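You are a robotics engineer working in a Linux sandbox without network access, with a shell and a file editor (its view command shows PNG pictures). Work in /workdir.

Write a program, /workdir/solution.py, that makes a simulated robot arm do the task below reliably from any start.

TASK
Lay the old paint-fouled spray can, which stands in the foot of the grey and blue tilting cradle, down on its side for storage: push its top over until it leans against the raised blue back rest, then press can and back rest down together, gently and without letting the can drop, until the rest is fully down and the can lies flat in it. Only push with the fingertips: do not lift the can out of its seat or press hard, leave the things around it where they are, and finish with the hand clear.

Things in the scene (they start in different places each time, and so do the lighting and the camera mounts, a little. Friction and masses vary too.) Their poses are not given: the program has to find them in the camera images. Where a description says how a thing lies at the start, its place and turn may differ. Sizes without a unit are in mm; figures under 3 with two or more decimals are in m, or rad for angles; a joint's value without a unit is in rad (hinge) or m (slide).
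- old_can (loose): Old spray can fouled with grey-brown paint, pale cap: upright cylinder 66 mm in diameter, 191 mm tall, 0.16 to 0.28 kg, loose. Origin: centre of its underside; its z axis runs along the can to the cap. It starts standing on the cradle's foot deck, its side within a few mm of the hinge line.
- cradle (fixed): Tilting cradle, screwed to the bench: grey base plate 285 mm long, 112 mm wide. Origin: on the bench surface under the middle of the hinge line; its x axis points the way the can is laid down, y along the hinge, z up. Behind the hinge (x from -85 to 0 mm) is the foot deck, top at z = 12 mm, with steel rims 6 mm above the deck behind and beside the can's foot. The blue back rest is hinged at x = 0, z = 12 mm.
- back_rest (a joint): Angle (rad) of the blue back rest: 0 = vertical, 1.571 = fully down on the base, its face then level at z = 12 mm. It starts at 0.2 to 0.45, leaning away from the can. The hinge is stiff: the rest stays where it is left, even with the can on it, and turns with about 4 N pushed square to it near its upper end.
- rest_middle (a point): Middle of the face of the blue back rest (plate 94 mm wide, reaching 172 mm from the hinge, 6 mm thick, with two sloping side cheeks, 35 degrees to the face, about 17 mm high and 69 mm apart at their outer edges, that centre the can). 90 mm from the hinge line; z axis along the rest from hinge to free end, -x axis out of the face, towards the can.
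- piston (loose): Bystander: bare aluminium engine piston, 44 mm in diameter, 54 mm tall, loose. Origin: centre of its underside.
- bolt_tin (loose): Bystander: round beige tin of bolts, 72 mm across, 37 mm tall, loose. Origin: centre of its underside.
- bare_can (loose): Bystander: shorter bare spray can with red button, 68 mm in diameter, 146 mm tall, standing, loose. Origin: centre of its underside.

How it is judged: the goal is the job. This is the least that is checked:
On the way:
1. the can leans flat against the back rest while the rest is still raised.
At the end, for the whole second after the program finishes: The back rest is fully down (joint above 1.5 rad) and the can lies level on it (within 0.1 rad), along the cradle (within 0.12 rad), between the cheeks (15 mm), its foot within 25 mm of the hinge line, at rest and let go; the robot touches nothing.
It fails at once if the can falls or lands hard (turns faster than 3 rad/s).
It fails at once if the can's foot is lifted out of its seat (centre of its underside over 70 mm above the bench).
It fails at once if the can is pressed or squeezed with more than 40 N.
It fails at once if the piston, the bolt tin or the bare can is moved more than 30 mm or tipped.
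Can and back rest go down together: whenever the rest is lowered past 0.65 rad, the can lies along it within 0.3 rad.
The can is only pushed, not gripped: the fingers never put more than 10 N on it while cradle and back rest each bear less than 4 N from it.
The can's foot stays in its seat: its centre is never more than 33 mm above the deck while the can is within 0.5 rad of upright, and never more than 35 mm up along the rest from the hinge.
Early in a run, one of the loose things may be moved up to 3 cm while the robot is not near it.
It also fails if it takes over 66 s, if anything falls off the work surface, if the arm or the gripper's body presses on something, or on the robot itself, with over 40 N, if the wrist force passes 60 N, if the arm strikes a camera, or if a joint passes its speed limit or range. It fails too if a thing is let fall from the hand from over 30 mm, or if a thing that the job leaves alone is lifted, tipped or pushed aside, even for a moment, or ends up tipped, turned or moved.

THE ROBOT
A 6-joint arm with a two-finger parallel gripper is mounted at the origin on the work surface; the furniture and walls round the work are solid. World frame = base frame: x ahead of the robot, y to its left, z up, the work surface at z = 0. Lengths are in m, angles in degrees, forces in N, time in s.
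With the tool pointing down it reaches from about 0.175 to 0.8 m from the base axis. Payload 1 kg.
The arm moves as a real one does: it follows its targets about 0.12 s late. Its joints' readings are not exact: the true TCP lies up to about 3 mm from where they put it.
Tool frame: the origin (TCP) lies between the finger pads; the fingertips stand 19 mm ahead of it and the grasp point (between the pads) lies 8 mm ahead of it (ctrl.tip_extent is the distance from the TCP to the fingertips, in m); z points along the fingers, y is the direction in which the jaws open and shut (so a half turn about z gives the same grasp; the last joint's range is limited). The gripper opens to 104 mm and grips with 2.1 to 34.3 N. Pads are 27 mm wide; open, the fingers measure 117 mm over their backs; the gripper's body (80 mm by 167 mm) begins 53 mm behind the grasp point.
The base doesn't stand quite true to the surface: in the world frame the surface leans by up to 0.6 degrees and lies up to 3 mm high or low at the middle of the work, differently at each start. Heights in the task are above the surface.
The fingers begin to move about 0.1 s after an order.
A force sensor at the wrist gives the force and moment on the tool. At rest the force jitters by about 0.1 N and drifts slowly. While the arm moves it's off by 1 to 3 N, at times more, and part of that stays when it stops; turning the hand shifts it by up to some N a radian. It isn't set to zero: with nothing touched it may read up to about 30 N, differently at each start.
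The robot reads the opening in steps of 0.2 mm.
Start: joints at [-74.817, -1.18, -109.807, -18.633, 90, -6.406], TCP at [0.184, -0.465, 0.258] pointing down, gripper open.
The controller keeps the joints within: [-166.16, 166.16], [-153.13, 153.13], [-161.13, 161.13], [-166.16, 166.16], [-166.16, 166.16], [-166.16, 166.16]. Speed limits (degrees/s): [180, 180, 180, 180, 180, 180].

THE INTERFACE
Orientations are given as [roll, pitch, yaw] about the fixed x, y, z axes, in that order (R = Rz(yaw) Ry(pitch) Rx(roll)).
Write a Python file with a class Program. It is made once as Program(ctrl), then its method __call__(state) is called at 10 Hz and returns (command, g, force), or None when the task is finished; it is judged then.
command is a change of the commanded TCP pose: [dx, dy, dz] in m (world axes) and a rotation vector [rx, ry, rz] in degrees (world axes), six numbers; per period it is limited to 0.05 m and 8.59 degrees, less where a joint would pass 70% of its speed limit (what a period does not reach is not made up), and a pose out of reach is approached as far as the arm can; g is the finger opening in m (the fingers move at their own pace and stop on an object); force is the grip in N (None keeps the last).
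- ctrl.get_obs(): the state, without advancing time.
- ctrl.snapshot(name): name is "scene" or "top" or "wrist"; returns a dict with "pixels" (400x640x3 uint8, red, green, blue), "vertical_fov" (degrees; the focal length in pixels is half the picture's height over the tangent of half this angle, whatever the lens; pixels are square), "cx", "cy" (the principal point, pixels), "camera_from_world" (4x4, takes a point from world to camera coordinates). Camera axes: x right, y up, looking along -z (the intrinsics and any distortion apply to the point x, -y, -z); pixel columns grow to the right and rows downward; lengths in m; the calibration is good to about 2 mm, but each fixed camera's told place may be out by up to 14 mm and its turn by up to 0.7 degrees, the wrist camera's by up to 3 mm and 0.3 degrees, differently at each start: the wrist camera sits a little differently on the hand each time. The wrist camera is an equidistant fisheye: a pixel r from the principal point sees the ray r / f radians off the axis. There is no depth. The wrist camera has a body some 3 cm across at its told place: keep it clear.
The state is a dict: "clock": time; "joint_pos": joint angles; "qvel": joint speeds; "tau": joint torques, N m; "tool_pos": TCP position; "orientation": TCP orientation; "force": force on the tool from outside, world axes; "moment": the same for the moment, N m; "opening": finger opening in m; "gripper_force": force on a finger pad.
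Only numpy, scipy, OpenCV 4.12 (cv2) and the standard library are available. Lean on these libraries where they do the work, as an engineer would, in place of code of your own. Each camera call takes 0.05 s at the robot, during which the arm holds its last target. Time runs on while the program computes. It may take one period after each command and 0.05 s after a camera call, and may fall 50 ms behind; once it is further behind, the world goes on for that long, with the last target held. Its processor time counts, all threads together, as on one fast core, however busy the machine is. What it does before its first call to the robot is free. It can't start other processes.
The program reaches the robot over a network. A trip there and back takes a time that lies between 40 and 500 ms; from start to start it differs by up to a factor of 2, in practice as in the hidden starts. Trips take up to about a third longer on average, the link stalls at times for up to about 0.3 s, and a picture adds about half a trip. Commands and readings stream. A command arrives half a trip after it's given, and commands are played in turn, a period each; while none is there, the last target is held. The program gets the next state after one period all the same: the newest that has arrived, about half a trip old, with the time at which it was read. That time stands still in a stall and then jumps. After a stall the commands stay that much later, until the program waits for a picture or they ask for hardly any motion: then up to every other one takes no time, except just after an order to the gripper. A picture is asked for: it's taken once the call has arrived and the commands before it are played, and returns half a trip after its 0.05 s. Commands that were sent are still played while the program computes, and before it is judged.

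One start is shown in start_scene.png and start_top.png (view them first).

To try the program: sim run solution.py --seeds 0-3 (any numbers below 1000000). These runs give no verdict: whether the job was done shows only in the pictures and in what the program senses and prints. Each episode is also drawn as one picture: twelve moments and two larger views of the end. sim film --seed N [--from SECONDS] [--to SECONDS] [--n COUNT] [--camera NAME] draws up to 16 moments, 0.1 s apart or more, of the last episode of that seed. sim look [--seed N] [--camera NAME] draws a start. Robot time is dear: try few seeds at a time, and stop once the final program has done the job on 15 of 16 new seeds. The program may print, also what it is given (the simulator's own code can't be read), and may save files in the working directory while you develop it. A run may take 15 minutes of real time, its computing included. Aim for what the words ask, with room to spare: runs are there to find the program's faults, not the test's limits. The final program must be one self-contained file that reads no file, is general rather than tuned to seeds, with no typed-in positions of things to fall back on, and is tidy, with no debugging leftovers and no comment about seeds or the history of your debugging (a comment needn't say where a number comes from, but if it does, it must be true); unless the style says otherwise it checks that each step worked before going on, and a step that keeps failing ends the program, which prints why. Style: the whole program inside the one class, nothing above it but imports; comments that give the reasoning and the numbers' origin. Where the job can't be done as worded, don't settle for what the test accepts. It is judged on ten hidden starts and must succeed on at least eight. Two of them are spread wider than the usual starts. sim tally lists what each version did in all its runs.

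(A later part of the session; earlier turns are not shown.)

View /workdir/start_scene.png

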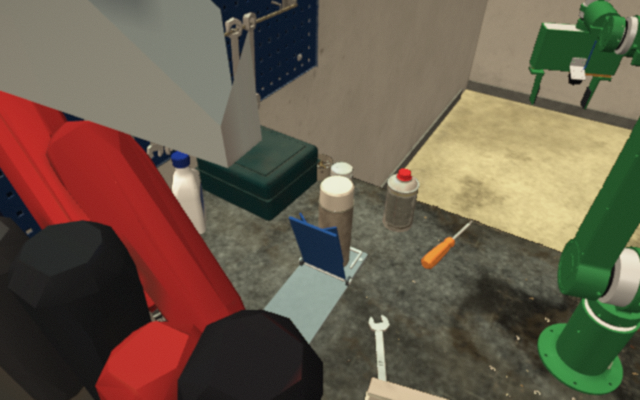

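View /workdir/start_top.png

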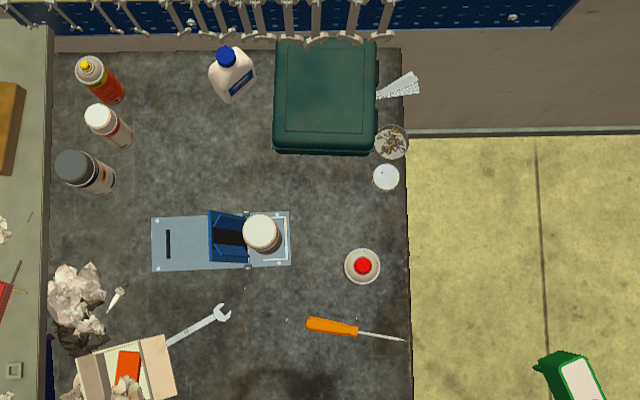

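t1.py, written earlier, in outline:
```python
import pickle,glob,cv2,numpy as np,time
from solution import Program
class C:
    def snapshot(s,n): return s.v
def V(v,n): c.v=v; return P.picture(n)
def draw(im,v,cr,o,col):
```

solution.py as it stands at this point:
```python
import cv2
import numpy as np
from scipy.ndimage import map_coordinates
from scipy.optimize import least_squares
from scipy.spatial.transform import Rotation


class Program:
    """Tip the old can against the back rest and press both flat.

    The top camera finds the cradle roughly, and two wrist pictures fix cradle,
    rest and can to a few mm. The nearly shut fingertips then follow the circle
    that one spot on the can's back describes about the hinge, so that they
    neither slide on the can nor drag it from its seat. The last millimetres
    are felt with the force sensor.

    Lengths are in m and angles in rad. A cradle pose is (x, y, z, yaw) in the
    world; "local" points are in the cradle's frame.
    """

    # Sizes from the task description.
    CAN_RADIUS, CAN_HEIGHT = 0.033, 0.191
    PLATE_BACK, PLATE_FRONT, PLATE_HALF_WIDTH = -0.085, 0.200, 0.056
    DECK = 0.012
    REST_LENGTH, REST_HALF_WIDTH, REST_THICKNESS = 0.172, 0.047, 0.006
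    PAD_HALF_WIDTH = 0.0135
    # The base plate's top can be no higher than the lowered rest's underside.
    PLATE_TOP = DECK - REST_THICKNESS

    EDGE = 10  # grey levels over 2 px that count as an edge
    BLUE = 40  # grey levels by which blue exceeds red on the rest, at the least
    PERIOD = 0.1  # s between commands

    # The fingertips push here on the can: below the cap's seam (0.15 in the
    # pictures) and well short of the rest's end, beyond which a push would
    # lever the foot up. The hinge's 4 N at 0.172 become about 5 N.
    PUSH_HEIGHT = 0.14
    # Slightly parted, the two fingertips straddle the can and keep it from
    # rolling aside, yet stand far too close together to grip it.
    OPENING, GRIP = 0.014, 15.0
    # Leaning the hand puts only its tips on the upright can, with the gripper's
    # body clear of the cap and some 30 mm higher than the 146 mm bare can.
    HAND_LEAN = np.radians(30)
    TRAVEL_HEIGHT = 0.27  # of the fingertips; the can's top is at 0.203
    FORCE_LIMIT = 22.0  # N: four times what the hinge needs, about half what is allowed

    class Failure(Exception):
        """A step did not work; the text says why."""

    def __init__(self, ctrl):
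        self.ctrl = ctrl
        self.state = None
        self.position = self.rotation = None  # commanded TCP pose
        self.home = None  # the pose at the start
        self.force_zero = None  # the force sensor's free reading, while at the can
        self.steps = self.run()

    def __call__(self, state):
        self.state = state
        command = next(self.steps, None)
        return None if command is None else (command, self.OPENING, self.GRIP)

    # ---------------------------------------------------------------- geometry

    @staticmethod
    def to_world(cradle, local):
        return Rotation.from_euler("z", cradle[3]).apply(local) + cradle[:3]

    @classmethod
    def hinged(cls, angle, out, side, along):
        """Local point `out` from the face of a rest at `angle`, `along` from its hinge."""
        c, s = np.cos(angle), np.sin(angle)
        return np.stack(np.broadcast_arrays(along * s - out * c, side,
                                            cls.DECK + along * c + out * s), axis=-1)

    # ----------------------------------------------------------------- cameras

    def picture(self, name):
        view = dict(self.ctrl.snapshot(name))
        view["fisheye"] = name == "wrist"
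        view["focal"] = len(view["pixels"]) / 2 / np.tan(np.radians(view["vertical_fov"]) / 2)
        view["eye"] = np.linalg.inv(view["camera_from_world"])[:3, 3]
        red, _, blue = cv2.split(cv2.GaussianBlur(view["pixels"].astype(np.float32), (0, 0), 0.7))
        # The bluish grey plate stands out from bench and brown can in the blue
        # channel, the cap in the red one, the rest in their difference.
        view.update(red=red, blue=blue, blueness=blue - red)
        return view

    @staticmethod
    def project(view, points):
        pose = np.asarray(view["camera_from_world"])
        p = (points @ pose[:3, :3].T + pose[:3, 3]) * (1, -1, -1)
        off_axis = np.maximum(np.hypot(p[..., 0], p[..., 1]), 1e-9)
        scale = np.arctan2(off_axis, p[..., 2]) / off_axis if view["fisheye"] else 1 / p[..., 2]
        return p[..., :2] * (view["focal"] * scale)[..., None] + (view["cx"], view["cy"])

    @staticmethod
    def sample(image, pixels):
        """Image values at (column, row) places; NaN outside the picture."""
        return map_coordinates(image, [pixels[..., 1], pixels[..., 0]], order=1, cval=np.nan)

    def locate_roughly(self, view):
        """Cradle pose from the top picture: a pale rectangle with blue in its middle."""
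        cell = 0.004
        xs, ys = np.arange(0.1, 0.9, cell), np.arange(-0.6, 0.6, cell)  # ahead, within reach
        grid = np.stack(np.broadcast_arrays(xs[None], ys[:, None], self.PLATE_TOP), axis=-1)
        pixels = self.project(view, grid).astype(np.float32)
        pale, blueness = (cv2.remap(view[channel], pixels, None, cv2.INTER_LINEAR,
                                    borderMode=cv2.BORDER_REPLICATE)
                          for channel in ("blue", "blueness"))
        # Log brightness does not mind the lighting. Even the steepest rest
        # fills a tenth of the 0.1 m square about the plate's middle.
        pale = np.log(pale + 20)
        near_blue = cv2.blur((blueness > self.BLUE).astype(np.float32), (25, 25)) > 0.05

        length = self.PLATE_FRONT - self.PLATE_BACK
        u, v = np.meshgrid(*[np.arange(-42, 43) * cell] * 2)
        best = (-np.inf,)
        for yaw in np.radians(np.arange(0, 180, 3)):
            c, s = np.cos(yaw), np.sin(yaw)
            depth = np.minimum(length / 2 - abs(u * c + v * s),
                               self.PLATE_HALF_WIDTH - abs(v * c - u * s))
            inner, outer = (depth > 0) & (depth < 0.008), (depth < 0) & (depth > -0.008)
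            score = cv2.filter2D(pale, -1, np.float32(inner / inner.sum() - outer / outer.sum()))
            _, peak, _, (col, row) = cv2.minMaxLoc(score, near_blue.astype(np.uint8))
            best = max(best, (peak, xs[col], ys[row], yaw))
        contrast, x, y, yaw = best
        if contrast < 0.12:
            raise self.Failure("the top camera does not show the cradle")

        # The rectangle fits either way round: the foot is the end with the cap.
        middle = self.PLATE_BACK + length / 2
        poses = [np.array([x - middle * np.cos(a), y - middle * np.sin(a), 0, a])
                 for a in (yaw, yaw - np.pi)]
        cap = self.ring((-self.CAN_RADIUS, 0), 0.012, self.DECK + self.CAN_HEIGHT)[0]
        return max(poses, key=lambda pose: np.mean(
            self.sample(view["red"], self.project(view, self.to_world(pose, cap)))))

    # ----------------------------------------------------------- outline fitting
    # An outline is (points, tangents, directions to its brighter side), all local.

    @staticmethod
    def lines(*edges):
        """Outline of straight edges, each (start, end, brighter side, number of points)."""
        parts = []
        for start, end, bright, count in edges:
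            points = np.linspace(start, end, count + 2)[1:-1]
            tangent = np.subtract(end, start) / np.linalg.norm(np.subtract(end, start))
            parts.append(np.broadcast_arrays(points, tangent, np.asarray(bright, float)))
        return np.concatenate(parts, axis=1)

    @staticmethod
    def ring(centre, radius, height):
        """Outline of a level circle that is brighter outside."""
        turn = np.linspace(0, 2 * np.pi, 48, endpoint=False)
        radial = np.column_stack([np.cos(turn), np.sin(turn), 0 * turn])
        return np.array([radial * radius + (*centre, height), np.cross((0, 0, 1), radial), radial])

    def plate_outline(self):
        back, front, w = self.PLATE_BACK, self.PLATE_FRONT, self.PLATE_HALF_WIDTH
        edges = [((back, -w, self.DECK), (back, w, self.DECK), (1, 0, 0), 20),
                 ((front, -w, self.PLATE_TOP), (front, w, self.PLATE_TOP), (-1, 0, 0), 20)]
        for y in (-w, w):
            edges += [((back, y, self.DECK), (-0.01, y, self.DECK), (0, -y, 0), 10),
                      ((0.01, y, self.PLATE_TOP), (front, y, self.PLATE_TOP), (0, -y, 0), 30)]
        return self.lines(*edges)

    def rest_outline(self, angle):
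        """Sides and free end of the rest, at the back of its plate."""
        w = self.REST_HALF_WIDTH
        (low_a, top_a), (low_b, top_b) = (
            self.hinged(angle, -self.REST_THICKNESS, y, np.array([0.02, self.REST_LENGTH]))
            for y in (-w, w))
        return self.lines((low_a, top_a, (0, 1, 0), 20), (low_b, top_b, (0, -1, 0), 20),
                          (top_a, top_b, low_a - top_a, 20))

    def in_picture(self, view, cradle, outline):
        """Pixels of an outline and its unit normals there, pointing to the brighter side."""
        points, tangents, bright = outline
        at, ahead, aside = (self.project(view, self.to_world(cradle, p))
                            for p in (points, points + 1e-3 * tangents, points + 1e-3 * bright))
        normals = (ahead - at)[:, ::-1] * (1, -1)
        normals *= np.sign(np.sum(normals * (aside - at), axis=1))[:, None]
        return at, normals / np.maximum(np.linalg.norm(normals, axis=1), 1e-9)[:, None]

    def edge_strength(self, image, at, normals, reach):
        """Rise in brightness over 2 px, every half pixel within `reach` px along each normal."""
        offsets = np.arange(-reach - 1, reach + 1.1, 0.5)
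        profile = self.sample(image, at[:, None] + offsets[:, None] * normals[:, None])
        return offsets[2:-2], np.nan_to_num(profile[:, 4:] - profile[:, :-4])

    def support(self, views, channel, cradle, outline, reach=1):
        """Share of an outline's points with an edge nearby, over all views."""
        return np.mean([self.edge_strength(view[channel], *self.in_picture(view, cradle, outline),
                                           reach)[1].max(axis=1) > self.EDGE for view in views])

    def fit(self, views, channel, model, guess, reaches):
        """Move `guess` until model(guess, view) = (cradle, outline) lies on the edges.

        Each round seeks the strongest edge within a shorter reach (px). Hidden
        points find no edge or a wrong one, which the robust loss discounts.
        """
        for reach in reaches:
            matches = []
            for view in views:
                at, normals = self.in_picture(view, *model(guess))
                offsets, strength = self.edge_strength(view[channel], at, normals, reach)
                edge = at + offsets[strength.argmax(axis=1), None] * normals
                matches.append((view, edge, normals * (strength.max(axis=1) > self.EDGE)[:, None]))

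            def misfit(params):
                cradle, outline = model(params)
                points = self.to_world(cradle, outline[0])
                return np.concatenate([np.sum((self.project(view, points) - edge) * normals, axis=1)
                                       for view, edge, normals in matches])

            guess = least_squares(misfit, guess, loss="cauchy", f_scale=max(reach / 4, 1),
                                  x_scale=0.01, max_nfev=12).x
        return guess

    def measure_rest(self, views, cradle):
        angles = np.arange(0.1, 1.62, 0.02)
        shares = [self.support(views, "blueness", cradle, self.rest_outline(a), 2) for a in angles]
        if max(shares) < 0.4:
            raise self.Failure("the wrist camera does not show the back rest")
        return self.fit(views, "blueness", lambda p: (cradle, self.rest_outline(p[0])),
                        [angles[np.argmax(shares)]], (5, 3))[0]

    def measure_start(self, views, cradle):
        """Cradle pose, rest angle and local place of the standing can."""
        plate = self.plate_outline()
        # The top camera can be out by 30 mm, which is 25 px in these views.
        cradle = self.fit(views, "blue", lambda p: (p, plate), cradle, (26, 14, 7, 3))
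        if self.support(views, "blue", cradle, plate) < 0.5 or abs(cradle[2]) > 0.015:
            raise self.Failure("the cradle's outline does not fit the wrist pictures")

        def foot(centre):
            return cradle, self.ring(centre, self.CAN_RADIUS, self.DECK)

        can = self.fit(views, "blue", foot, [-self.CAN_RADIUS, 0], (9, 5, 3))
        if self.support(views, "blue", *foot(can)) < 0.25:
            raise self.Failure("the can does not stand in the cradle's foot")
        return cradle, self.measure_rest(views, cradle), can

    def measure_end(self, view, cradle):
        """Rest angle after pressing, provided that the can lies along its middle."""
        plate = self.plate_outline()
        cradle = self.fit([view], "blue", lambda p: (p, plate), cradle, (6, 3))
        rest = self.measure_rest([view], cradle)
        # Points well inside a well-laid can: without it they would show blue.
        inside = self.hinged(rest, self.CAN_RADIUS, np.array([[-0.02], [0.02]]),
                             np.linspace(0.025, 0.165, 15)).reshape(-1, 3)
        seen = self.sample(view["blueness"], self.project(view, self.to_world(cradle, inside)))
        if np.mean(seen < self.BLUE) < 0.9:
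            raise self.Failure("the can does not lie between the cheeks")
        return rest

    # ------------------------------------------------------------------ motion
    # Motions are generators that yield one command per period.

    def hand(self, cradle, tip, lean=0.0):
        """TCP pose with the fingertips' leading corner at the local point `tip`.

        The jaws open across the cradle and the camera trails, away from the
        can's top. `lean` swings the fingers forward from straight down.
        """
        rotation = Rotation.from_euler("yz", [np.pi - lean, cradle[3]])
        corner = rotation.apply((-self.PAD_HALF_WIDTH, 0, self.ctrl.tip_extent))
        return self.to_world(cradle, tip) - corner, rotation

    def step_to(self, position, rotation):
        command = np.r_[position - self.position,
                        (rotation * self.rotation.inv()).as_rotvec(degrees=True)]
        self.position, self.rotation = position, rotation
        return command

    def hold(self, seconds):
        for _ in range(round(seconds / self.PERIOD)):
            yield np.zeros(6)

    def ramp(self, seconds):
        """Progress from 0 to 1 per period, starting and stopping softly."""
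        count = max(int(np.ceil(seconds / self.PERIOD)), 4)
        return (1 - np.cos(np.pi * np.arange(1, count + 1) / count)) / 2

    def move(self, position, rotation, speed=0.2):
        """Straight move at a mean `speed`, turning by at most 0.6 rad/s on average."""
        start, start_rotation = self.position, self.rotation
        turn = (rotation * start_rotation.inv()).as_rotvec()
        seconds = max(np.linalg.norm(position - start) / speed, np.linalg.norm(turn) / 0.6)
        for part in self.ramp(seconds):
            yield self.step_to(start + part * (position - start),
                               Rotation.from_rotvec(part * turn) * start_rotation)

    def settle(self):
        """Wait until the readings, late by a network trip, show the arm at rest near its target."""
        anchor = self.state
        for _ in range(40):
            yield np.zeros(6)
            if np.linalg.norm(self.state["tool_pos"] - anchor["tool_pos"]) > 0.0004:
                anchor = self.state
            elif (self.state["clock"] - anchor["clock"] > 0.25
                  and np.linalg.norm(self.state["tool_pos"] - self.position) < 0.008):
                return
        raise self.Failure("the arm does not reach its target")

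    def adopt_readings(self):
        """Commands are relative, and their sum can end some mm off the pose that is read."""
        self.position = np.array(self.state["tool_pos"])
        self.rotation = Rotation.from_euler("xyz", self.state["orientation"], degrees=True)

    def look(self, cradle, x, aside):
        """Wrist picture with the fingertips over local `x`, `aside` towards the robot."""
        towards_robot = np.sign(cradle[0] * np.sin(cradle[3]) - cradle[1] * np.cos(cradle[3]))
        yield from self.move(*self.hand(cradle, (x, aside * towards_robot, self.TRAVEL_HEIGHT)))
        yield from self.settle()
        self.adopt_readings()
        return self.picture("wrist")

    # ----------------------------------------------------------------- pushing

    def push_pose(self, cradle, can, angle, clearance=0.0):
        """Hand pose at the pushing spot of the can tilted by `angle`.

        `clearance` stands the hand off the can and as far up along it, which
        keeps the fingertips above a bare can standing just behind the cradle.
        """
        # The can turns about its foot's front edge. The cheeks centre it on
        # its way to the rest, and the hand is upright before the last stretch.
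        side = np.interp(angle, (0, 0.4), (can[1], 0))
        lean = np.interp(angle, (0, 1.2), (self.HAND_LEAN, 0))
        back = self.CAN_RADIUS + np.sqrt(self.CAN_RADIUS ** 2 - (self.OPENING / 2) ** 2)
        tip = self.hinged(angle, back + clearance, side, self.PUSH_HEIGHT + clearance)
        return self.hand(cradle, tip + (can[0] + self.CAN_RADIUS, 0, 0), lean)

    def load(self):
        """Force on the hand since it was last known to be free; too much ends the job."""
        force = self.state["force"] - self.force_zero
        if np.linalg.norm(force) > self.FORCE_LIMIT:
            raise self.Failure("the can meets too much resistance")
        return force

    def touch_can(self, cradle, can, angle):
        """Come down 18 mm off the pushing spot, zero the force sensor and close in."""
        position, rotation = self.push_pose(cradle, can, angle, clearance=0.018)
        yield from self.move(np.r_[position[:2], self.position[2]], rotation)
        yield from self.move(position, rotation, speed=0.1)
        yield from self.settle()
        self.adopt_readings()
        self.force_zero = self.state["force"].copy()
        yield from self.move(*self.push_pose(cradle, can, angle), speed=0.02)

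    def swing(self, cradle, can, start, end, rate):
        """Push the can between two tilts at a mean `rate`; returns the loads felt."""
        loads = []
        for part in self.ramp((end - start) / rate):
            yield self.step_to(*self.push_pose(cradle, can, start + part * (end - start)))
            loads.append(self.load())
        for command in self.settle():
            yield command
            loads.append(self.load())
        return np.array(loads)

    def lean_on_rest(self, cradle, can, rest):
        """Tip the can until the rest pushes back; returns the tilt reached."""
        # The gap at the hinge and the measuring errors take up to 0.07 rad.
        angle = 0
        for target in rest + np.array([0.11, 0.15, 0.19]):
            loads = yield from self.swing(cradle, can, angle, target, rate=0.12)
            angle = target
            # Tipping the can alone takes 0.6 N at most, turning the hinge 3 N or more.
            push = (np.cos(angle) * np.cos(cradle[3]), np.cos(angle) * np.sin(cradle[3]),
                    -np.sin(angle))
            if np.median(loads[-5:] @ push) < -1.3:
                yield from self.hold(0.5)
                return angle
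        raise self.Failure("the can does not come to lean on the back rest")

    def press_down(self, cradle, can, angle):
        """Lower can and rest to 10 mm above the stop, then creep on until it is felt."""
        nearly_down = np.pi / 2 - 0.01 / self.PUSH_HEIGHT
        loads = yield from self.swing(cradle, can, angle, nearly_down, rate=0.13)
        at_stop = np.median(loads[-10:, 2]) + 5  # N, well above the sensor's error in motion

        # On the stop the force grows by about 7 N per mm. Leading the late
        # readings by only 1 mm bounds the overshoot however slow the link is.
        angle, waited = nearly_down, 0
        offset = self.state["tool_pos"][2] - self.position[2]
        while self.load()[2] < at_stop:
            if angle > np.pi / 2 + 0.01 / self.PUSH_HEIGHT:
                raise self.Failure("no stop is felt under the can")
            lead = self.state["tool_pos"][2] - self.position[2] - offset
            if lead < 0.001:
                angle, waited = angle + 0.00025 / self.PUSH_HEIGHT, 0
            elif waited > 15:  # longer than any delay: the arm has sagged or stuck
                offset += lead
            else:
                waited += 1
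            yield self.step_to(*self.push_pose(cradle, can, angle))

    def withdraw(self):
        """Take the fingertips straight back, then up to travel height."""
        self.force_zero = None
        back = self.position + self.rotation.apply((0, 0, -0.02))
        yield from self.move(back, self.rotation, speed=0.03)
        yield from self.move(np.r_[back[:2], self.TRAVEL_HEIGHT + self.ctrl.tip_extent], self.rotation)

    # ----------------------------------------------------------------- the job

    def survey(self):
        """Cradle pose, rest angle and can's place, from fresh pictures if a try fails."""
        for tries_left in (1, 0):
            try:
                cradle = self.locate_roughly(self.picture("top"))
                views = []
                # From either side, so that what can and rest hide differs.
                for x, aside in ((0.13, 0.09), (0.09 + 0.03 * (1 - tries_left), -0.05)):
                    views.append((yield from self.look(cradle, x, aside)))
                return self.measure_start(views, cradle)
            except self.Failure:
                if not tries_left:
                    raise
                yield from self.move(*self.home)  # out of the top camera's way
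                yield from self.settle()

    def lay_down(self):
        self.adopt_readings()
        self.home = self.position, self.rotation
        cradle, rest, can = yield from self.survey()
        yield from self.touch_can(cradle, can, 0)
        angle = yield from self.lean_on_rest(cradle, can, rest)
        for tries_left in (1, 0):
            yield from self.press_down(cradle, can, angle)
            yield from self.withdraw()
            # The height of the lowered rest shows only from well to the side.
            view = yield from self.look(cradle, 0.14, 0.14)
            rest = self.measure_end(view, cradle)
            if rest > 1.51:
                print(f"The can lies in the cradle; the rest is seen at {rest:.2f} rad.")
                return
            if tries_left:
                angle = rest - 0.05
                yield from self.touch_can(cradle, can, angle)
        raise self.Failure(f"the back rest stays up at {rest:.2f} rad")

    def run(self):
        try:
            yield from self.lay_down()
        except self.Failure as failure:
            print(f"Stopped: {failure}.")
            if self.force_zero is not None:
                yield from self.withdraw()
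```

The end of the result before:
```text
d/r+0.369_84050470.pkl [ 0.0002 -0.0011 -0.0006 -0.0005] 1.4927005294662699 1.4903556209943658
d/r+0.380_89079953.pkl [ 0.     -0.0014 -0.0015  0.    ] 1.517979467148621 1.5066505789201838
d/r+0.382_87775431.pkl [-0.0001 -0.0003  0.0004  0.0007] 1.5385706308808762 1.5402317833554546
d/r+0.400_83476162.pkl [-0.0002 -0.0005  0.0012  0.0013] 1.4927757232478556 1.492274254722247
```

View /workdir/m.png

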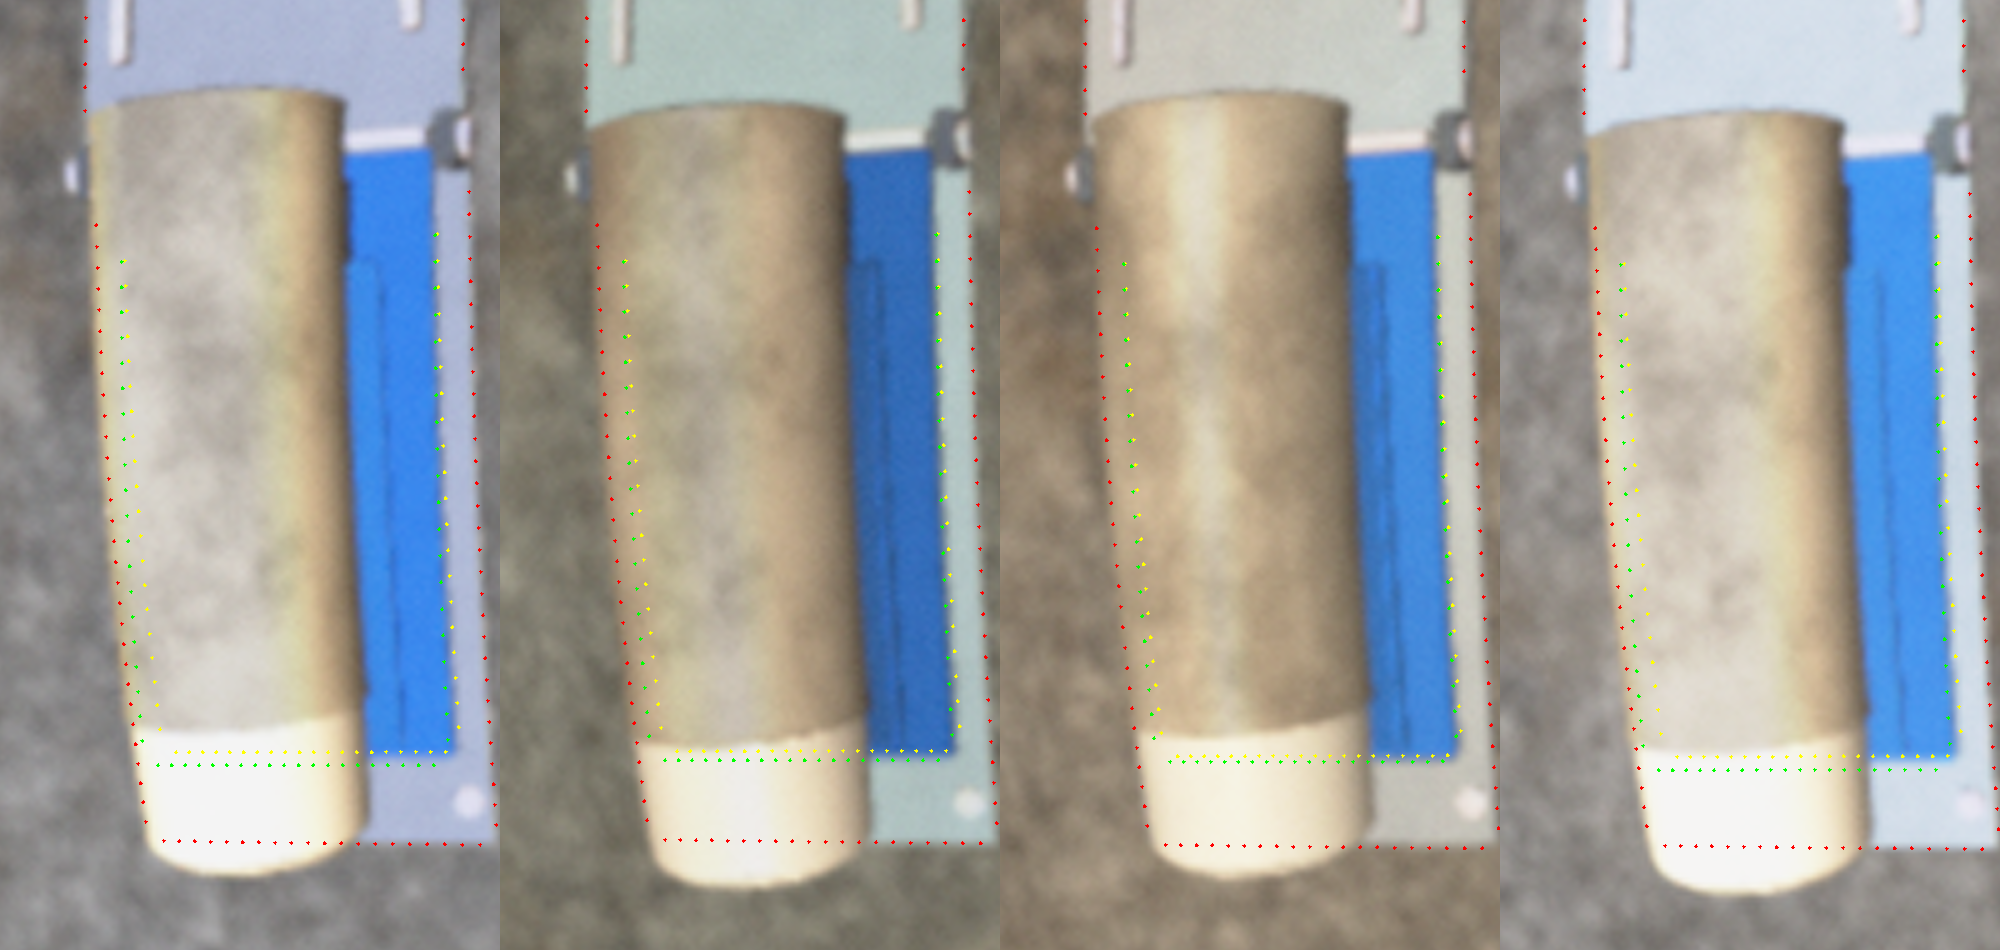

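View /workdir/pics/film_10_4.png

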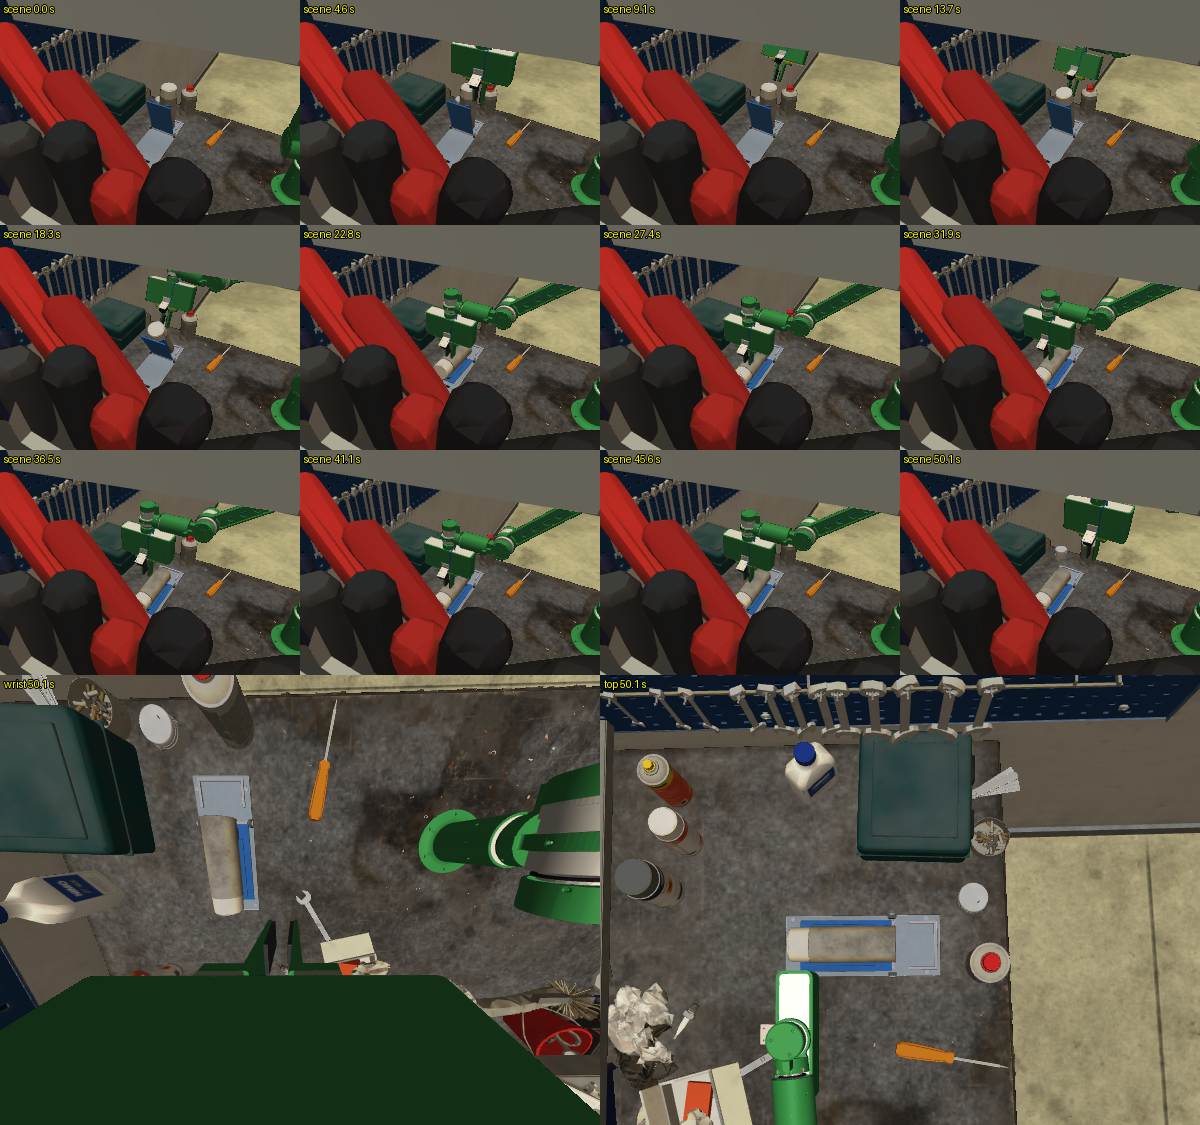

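```bash
cd /workdir; python3 - <<'E'
s=open('solution.py').read()
s=s.replace('''    EDGE = 10  # grey levels over 2 px that count as an edge
''','''    # Grey levels over 2 px that count as an edge. The rest's edges are strong,
    # and the higher bar keeps the can's paint stains from passing for them.
    EDGE = {"blue": 10, "blueness": 22}
''')
s=s.replace('''        return np.mean([self.edge_strength(view[channel], *self.in_picture(view, cradle, outline),
                                           reach)[1].max(axis=1) > self.EDGE for view in views])
''','''        strengths = [self.edge_strength(view[channel], *self.in_picture(view, cradle, outline),
                                        reach)[1] for view in views]
        return np.mean(np.max(strengths, axis=2) > self.EDGE[channel])
''')
s=s.replace('''                matches.append((view, edge, normals * (strength.max(axis=1) > self.EDGE)[:, None]))''','''                found = strength.max(axis=1) > self.EDGE[channel]
                matches.append((view, edge, normals * found[:, None]))''')
s=s.replace("if max(shares) < 0.4:","if max(shares) < 0.25:  # a lying can hides all but one side, a third of the points")
open('solution.py','w').write(s)
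E
cat > t4.py <<'E'
from t1 import *
import itertools
for f in sorted(glob.glob('d/r*')):
  log,pics,meas=pickle.load(open(f,'rb'))
  W=[V(p,'wrist') for p in pics if p['fisheye']]
  c0=P.locate_roughly(V(pics[0],'top'));cr,a,can=P.measure_start(W[:2],c0)
  r=P.measure_end(W[-1],cr)
  print(f,'rest %.3f %.3f'%(meas[1],a),can,'sup plate %.2f rest %.2f can %.2f'%(P.support(W[:2],'blue',cr,P.plate_outline()),P.support(W[:2],'blueness',cr,P.rest_outline(a),2),P.support(W[:2],'blue',cr,P.ring(can,.033,.012))),'end %.3f sup %.2f'%(r,P.support(W[-1:],'blueness',cr,P.rest_outline(r),2)))
  if '87775431' in f:
    for k,g in itertools.groupby(log,key=lambda l:l['ph']):
      g=list(g);print('   ',k,len(g),'%.1f'%g[0]['st']['clock'])
E
python3 t4.py; sim film --seed 4 --from 10 --to 22 --n 12 --camera scene
```

```text
d/r+0.369_84050470.pkl rest 0.282 0.282 [-0.037   0.0013] sup plate 0.72 rest 0.86 can 0.59 end 1.530 sup 0.43
d/r+0.380_89079953.pkl rest 0.280 0.281 [-0.0371 -0.0009] sup plate 0.74 rest 0.50 can 0.56 end 1.518 sup 0.42
picture: /workdir/pics/part_1_4.png
Traceback (most recent call last):
  File "/workdir/t4.py", line 6, in <module>
    c0=P.locate_roughly(V(pics[0],'top'));cr,a,can=P.measure_start(W[:2],c0)
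                                                   ~~~~~~~~~~~~~~~^^^^^^^^^^
  File "/workdir/solution.py", line 239, in measure_start
    raise self.Failure("the cradle's outline does not fit the wrist pictures")
solution.Program.Failure: the cradle's outline does not fit the wrist pictures
```

```bash
cd /workdir; cat > t5.py <<'E'
from t1 import *
log,pics,meas=pickle.load(open('d/r+0.382_87775431.pkl','rb'))
W=[V(p,'wrist') for p in pics if p['fisheye']];po=P.plate_outline()
c0=P.locate_roughly(V(pics[0],'top'));cr=P.fit(W[:2],'blue',lambda q:(q,po),c0,(26,14,7,3));print(c0,cr,meas[0],P.support(W[:2],'blue',cr,po),P.support(W[:2],'blue',meas[0],po),P.support(W[2:4],'blue',meas[0],po))
ims=[]
for w in W[:2]:
    im=big(w);draw(im,w,cr,po,(0,0,255));draw(im,w,c0,po,(0,255,0));ims.append(im[:700,250:950])
ims.append(cv2.resize(cv2.cvtColor(np.uint8(W[1]['blue']),8),None,fx=2,fy=2)[:700,250:950])
cv2.imwrite('m.png',np.hstack(ims))
w=W[-1];cr=meas[0]
for f in ['d/r+0.380_89079953.pkl']:
  log,pics,meas=pickle.load(open(f,'rb'));w=V([p for p in pics if p['fisheye']][-1],'wrist');cr=P.fit([w],'blue',lambda q:(q,po),meas[0],(6,3))
  o,s=P.edge_strength(w['blueness'],*P.in_picture(w,cr,P.rest_outline(np.pi/2)),5);print(o[s.argmax(1)].reshape(3,-1),s.max(1).round().reshape(3,-1),sep='\n')
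E
python3 t5.py
```

View /workdir/m.png

View /workdir/pics/part_1_4.png

```text
[ 0.55   -0.0092  0.      1.4661] [ 0.5443 -0.0335  0.0008  1.4475] [ 0.5491  0.0048 -0.0003  1.4484] 0.475 0.6791666666666667 0.7083333333333334
[[ 4.   0.5  2.   1.   2.5  1.5  0.   0.5  1.5  0.   0.5  1.   1.   1.5
   2.   5.   1.   2.5  1.   2.5]
 [ 1.   1.5  1.5  1.5  1.5  1.5  1.5  1.5  1.5  1.5  1.5  2.   1.5  1.5
   1.5  1.5  1.5  1.5  1.5  1.5]
 [ 3.   3.5  3.   3.   3.5  4.   4.5  4.5 -3.5 -5.   5.   4.   5.   3.5
  -1.5 -1.5 -1.  -1.5 -1.5 -1.5]]
[[ 4.  5.  3.  6.  6.  5.  6.  7.  6.  5.  5.  6.  5.  4.  4.  4.  5.  5.
   4.  4.]
 [66. 69. 69. 69. 71. 68. 69. 70. 69. 72. 68. 67. 69. 73. 69. 69. 74. 72.
  69. 77.]
 [ 2.  2.  2.  4.  4.  3.  3.  1. -1.  0.  1.  2.  3.  3. 44. 59. 60. 67.
  66. 57.]]
```

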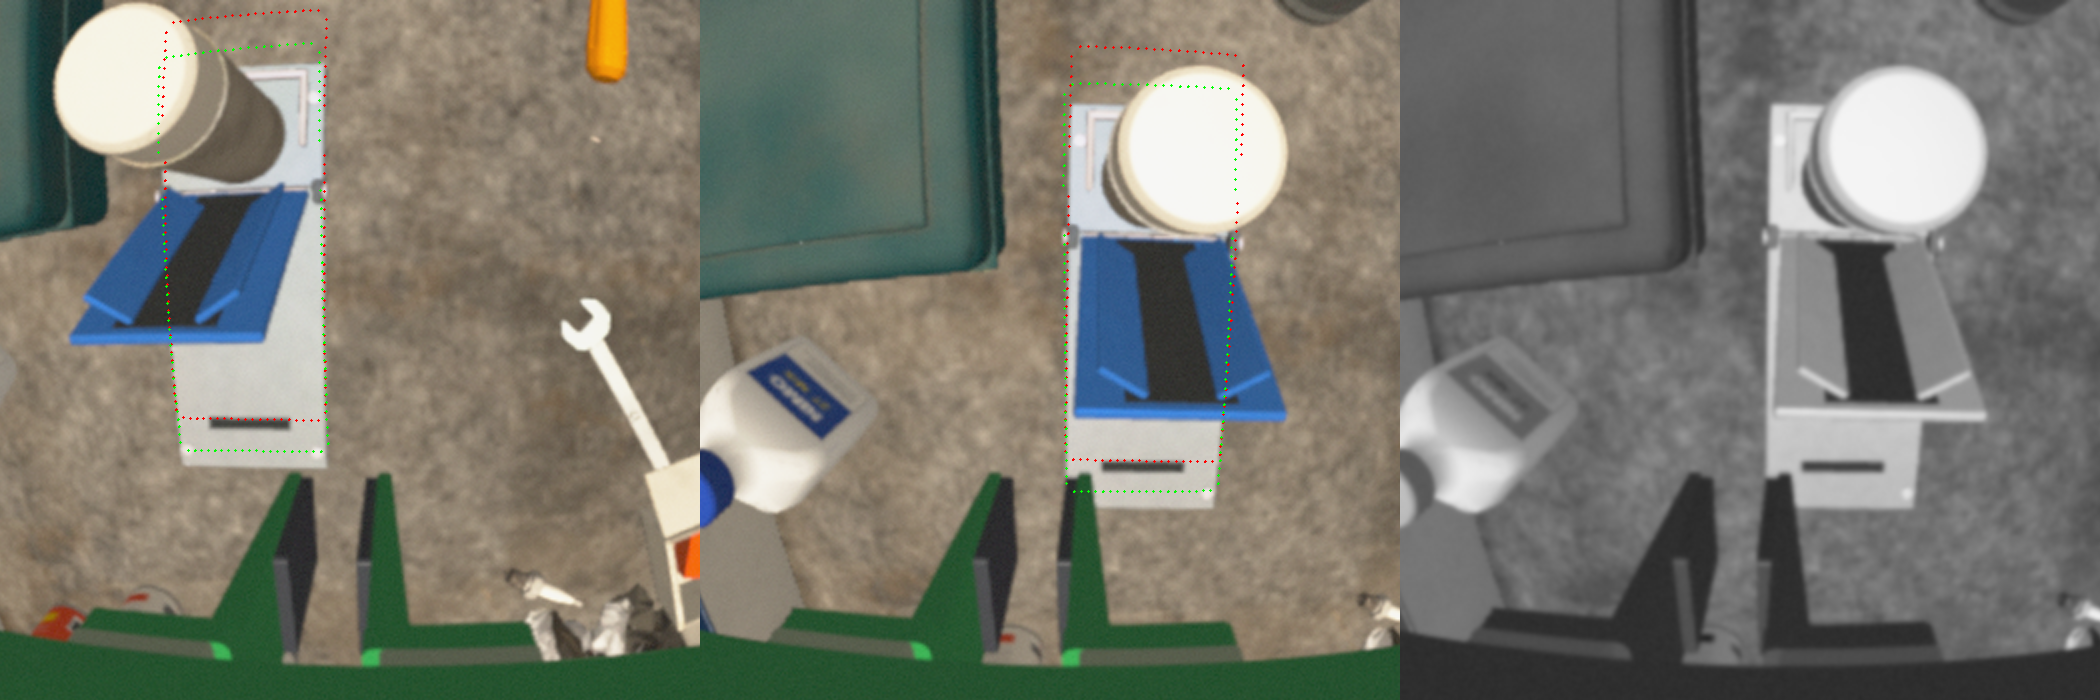

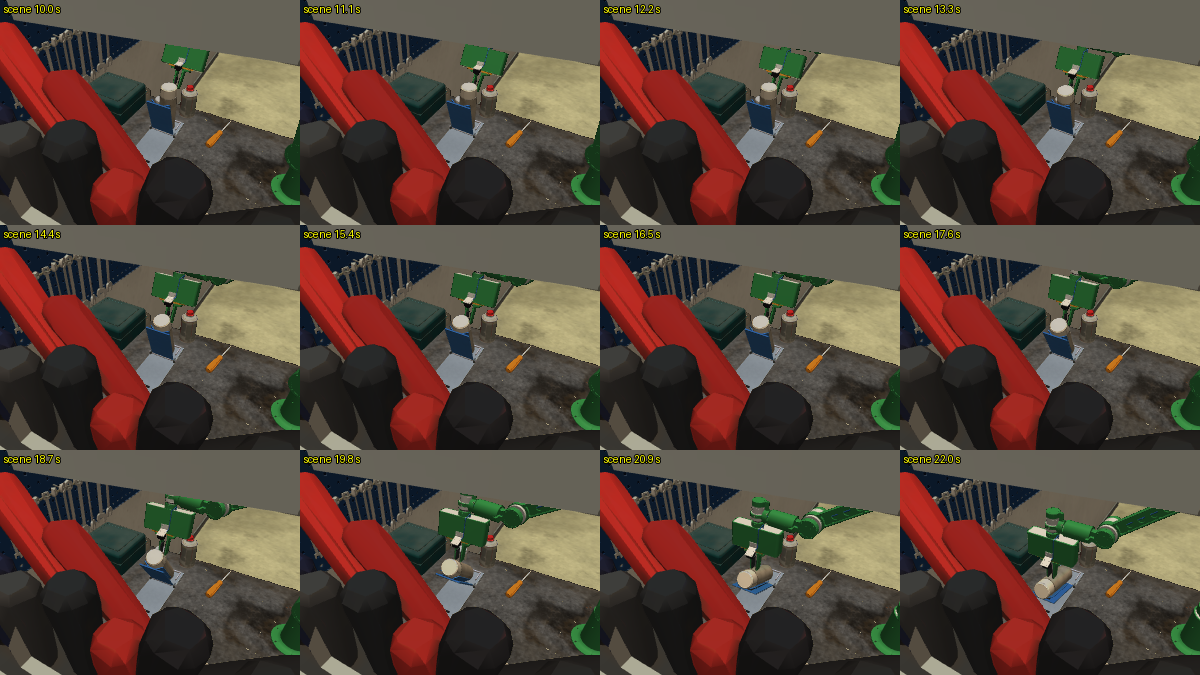

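```bash
cd /workdir; python3 - <<'E'
s=open('solution.py').read()
a=s.index("    def rest_outline"); b=s.index("    def in_picture")
s=s[:a]+'''    def rest_outline(self, angle):
        """Sides and free end of the rest as seen from above."""
        w = self.REST_HALF_WIDTH
        (low_a, top_a), (low_b, top_b) = (
            self.hinged(angle, 0, y, np.array([0.02, self.REST_LENGTH])) for y in (-w, w))
        # The plate's thickness shows at the free end while the rest is raised.
        thickness = (self.REST_THICKNESS * np.cos(angle), 0, 0)
        return self.lines((low_a, top_a, (0, 1, 0), 20), (low_b, top_b, (0, -1, 0), 20),
                          (top_a + thickness, top_b + thickness, low_a - top_a, 20))

'''+s[b:]
s=s.replace('''        # The top camera can be out by 30 mm, which is 25 px in these views.
        cradle = self.fit(views, "blue", lambda p: (p, plate), cradle, (26, 14, 7, 3))
''','''        # The top camera can be out by 30 mm, about as far as the black buffer
        # lies from the plate's end. Trying every shift first lets the whole
        # outline decide, not the strongest single edge.
        shifts = np.arange(-0.036, 0.037, 0.006)
        cradle = max((cradle + (dx, dy, 0, 0) for dx in shifts for dy in shifts),
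                     key=lambda pose: self.support(views, "blue", pose, plate, 4))
        cradle = self.fit(views, "blue", lambda p: (p, plate), cradle, (10, 6, 3))
''').replace("plate) < 0.5 or","plate) < 0.55 or").replace("*foot(can)) < 0.25","*foot(can)) < 0.35")
s=s.replace('''            if tries_left:
                angle = rest - 0.05
                yield from self.touch_can(cradle, can, angle)
''','''            if not tries_left or self.state["clock"] > 44:  # a second press takes up to 20 s
                break
            angle = rest - 0.05
            yield from self.touch_can(cradle, can, angle)
''')
open('solution.py','w').write(s)
E
cat >> t4.py <<'E'
  rng=np.random.default_rng(0);err=[];t=time.time()
  for k in range(25):
    try:
      m=P.measure_start(W[:2],cr+np.r_[rng.uniform(-.033,.033,2),-cr[2],rng.uniform(-.045,.045)]);err.append(np.r_[m[0]-cr,m[1]-a,m[2]-can])
    except P.Failure as e: print('  ',e)
  print('   maxerr',np.abs(err).max(0),(time.time()-t)/25)
E
sed -i "s/if '87775431' in f:/if 0:/" t4.py; python3 t4.py
```

```text
d/r+0.369_84050470.pkl rest 0.282 0.286 [-0.0371  0.0014] sup plate 0.72 rest 0.88 can 0.59 end 1.569 sup 0.43
   maxerr [0.     0.0002 0.0001 0.0003 0.001  0.0002 0.0001] 0.289899206161499
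d/r+0.380_89079953.pkl rest 0.280 0.282 [-0.0371 -0.001 ] sup plate 0.74 rest 0.62 can 0.56 end 1.562 sup 0.42
   maxerr [0.0001 0.     0.0001 0.0003 0.0004 0.0001 0.0001] 0.26353668212890624
d/r+0.382_87775431.pkl rest 0.406 0.404 [-0.037  -0.0026] sup plate 0.68 rest 1.00 can 0.53 end 1.580 sup 0.43
   maxerr [0.     0.0001 0.0001 0.0004 0.001  0.0001 0.0001] 0.2704770851135254
d/r+0.400_83476162.pkl rest 0.284 0.285 [-0.0361 -0.0016] sup plate 0.72 rest 0.87 can 0.55 end 1.569 sup 0.43
   maxerr [0.     0.     0.0002 0.0003 0.0003 0.0001 0.0002] 0.27208399772644043
d/r+0.400_85368779.pkl rest 0.324 0.330 [-0.037 -0.001] sup plate 0.72 rest 0.85 can 0.47 end 1.560 sup 0.75
   maxerr [0.0001 0.0001 0.0003 0.0003 0.0009 0.0001 0.0001] 0.27873418807983397
```

```bash
cd /workdir; sed -i 's/if rest > 1.51:/if rest > 1.53:/' solution.py; for s in $(seq 20 43); do sim look --seed $s --camera top; done | awk '{print $2}' > looks.txt
cat > t6.py <<'E'
from t1 import *
t0=pickle.load(open(glob.glob('d/g0*')[0],'rb'))['top']
G=[(1,1,1),(.6,.6,.6),(1.35,1.35,1.35),(1.1,1,.85),(.85,1,1.15)]
def g(px,k): return np.clip(px*np.array(k),0,255).astype(np.uint8)
ims=[]
for f in open('looks.txt').read().split():
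    px=cv2.imread(f)[...,::-1];out=[]
    for k in G:
        try: out.append(P.locate_roughly(V(dict(t0,pixels=g(px,k)),'top')))
        except P.Failure: out.append(np.full(4,np.nan))
    out=np.array(out);print(out[0],np.abs(out-out[0]).max(1))
    v=V(dict(t0,pixels=px),'top');im=big(v);draw(im,v,out[0],P.plate_outline(),(0,0,255));draw(im,v,out[0],P.ring((-.035,0),.033,.203),(0,255,0));ims.append(cv2.resize(im[150:750,150:900],(330,264),interpolation=cv2.INTER_AREA))
cv2.imwrite('m.png',np.vstack([np.hstack(ims[i:i+6]) for i in range(0,24,6)]))
for f in sorted(glob.glob('d/r*')):
  log,pics,meas=pickle.load(open(f,'rb'))
  for k in G:
    W=[V(dict(p,pixels=g(p['pixels'],k)),'wrist') for p in pics if p['fisheye']]
    try: m=P.measure_start(W[:2],meas[0]+[.02,-.02,0,.02]);print(k,m[0]-meas[0],round(m[1]-meas[1],3),m[2]-meas[2],round(P.measure_end(W[-1],m[0]),3))
    except P.Failure as e: print(k,e)
E
python3 t6.py
```

View /workdir/m.png

```text
[0.491  0.1226 0.     1.6232] [0.     0.0524 0.     0.     0.    ]
[0.54   0.1118 0.     1.7802] [0.     0.     0.     0.     1.7802]
[0.51   0.0548 0.     1.6755] [0. 0. 0. 0. 0.]
[0.5246 0.0835 0.     1.1519] [0. 0. 0. 0. 0.]
[0.52   0.0358 0.     1.7802] [0.     0.     0.004  0.     1.7802]
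[ 0.539  -0.0008  0.      1.4137] [0. 0. 0. 0. 0.]
[0.485  0.0152 0.     1.7279] [0.     0.     0.     0.     1.7279]
[0.552  0.0998 0.     1.3614] [0. 0. 0. 0. 0.]
[0.5331 0.1325 0.     1.309 ] [0.    0.    0.    0.    1.309]
[0.5299 0.0928 0.     1.0996] [0.     0.     0.     0.     1.0996]
[ 0.6058 -0.0027  0.      1.885 ] [0.    0.    0.    0.    1.885]
[0.5594 0.0555 0.     1.9897] [0.     0.     0.     0.     1.9897]
[0.5834 0.0355 0.     1.9897] [0.     0.     0.     0.     1.0996]
[ 0.472  -0.0522  0.      1.3614] [0. 0. 0. 0. 0.]
[0.4686 0.0595 0.     1.1519] [0. 0. 0. 0. 0.]
[0.5126 0.0383 0.     1.9373] [0.     0.     0.     0.     1.9373]
[ 0.53   -0.0652  0.      1.4661] [0.    0.    0.004 0.    0.004]
[0.4971 0.0885 0.     1.309 ] [0. 0. 0. 0. 0.]
[0.5394 0.0543 0.     1.2043] [0. 0. 0. 0. 0.]
[ 0.575  -0.0728  0.      1.4137] [0. 0. 0. 0. 0.]
[0.5406 0.0035 0.     1.1519] [0. 0. 0. 0. 0.]
[ 0.4851 -0.0195  0.      1.309 ] [0. 0. 0. 0. 0.]
[ 0.5029 -0.0595  0.      1.8326] [0. 0. 0. 0. 0.]
[ 0.5781 -0.0032  0.      2.042 ] [0.    0.    0.    0.    2.042]
(1, 1, 1) [ 0.      0.0001 -0.      0.0001] 0.005 [-0.0001  0.    ] 1.571
(0.6, 0.6, 0.6) [ 0.      0.0001 -0.0001 -0.    ] 0.004 [-0.0001 -0.    ] 1.569
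(1.35, 1.35, 1.35) [-0.      0.      0.0017  0.001 ] 0.004 [0.0001 0.0002] 1.567
(1.1, 1, 0.85) [ 0.0001  0.0001 -0.0001  0.    ] 0.006 [-0.0001  0.0001] 1.571
(0.85, 1, 1.15) the can does not lie between the cheeks
(1, 1, 1) [ 0.  0. -0. -0.] 0.002 [-0. -0.] 1.563
(0.6, 0.6, 0.6) [ 0.      0.0001 -0.     -0.0001] 0.002 [-0. -0.] 1.56
(1.35, 1.35, 1.35) [0.     0.0001 0.0007 0.0006] 0.004 [-0.0001  0.    ] 1.563
(1.1, 1, 0.85) [ 0.  0. -0. -0.] 0.004 [-0. -0.] 1.563
(0.85, 1, 1.15) [-0.      0.      0.     -0.0001] 0.003 [-0. -0.] 1.555
(1, 1, 1) [-0.0001  0.      0.0001 -0.0019] -0.003 [-0.     -0.0003] 1.58
(0.6, 0.6, 0.6) [ 0.      0.     -0.     -0.0013] -0.003 [-0.0001 -0.0002] 1.585
(1.35, 1.35, 1.35) [-0.0001 -0.0001  0.0004 -0.0008] -0.002 [-0.0002 -0.0004] 1.581
(1.1, 1, 0.85) [-0.     -0.      0.0001 -0.0017] -0.003 [-0.     -0.0003] 1.581
(0.85, 1, 1.15) [-0.      0.     -0.     -0.0018] -0.003 [-0.0001 -0.0003] 1.579
(1, 1, 1) [-0.      0.      0.0001  0.0001] 0.002 [0.     0.0001] 1.569
(0.6, 0.6, 0.6) [0.     0.     0.0001 0.0003] 0.001 [-0.  0.] 1.566
(1.35, 1.35, 1.35) [-0.0002 -0.0002  0.0021 -0.0003] 0.002 [ 0.0003 -0.0001] 1.537
(1.1, 1, 0.85) [-0.     -0.      0.0001  0.0002] 0.002 [0.0001 0.0001] 1.566
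(0.85, 1, 1.15) the can does not lie between the cheeks
(1, 1, 1) [-0.0001 -0.     -0.     -0.0005] 0.006 [-0.0001 -0.0001] 1.559
(0.6, 0.6, 0.6) [-0.     -0.     -0.     -0.0004] 0.006 [0.0002 0.0001] 1.559
(1.35, 1.35, 1.35) [-0.0001 -0.      0.     -0.0006] 0.006 [-0.0001 -0.0001] 1.558
(1.1, 1, 0.85) [-0.0001  0.      0.     -0.0004] 0.007 [-0. -0.] 1.559
(0.85, 1, 1.15) [-0.0001  0.     -0.     -0.0005] 0.005 [-0.0001 -0.0001] 1.559
```

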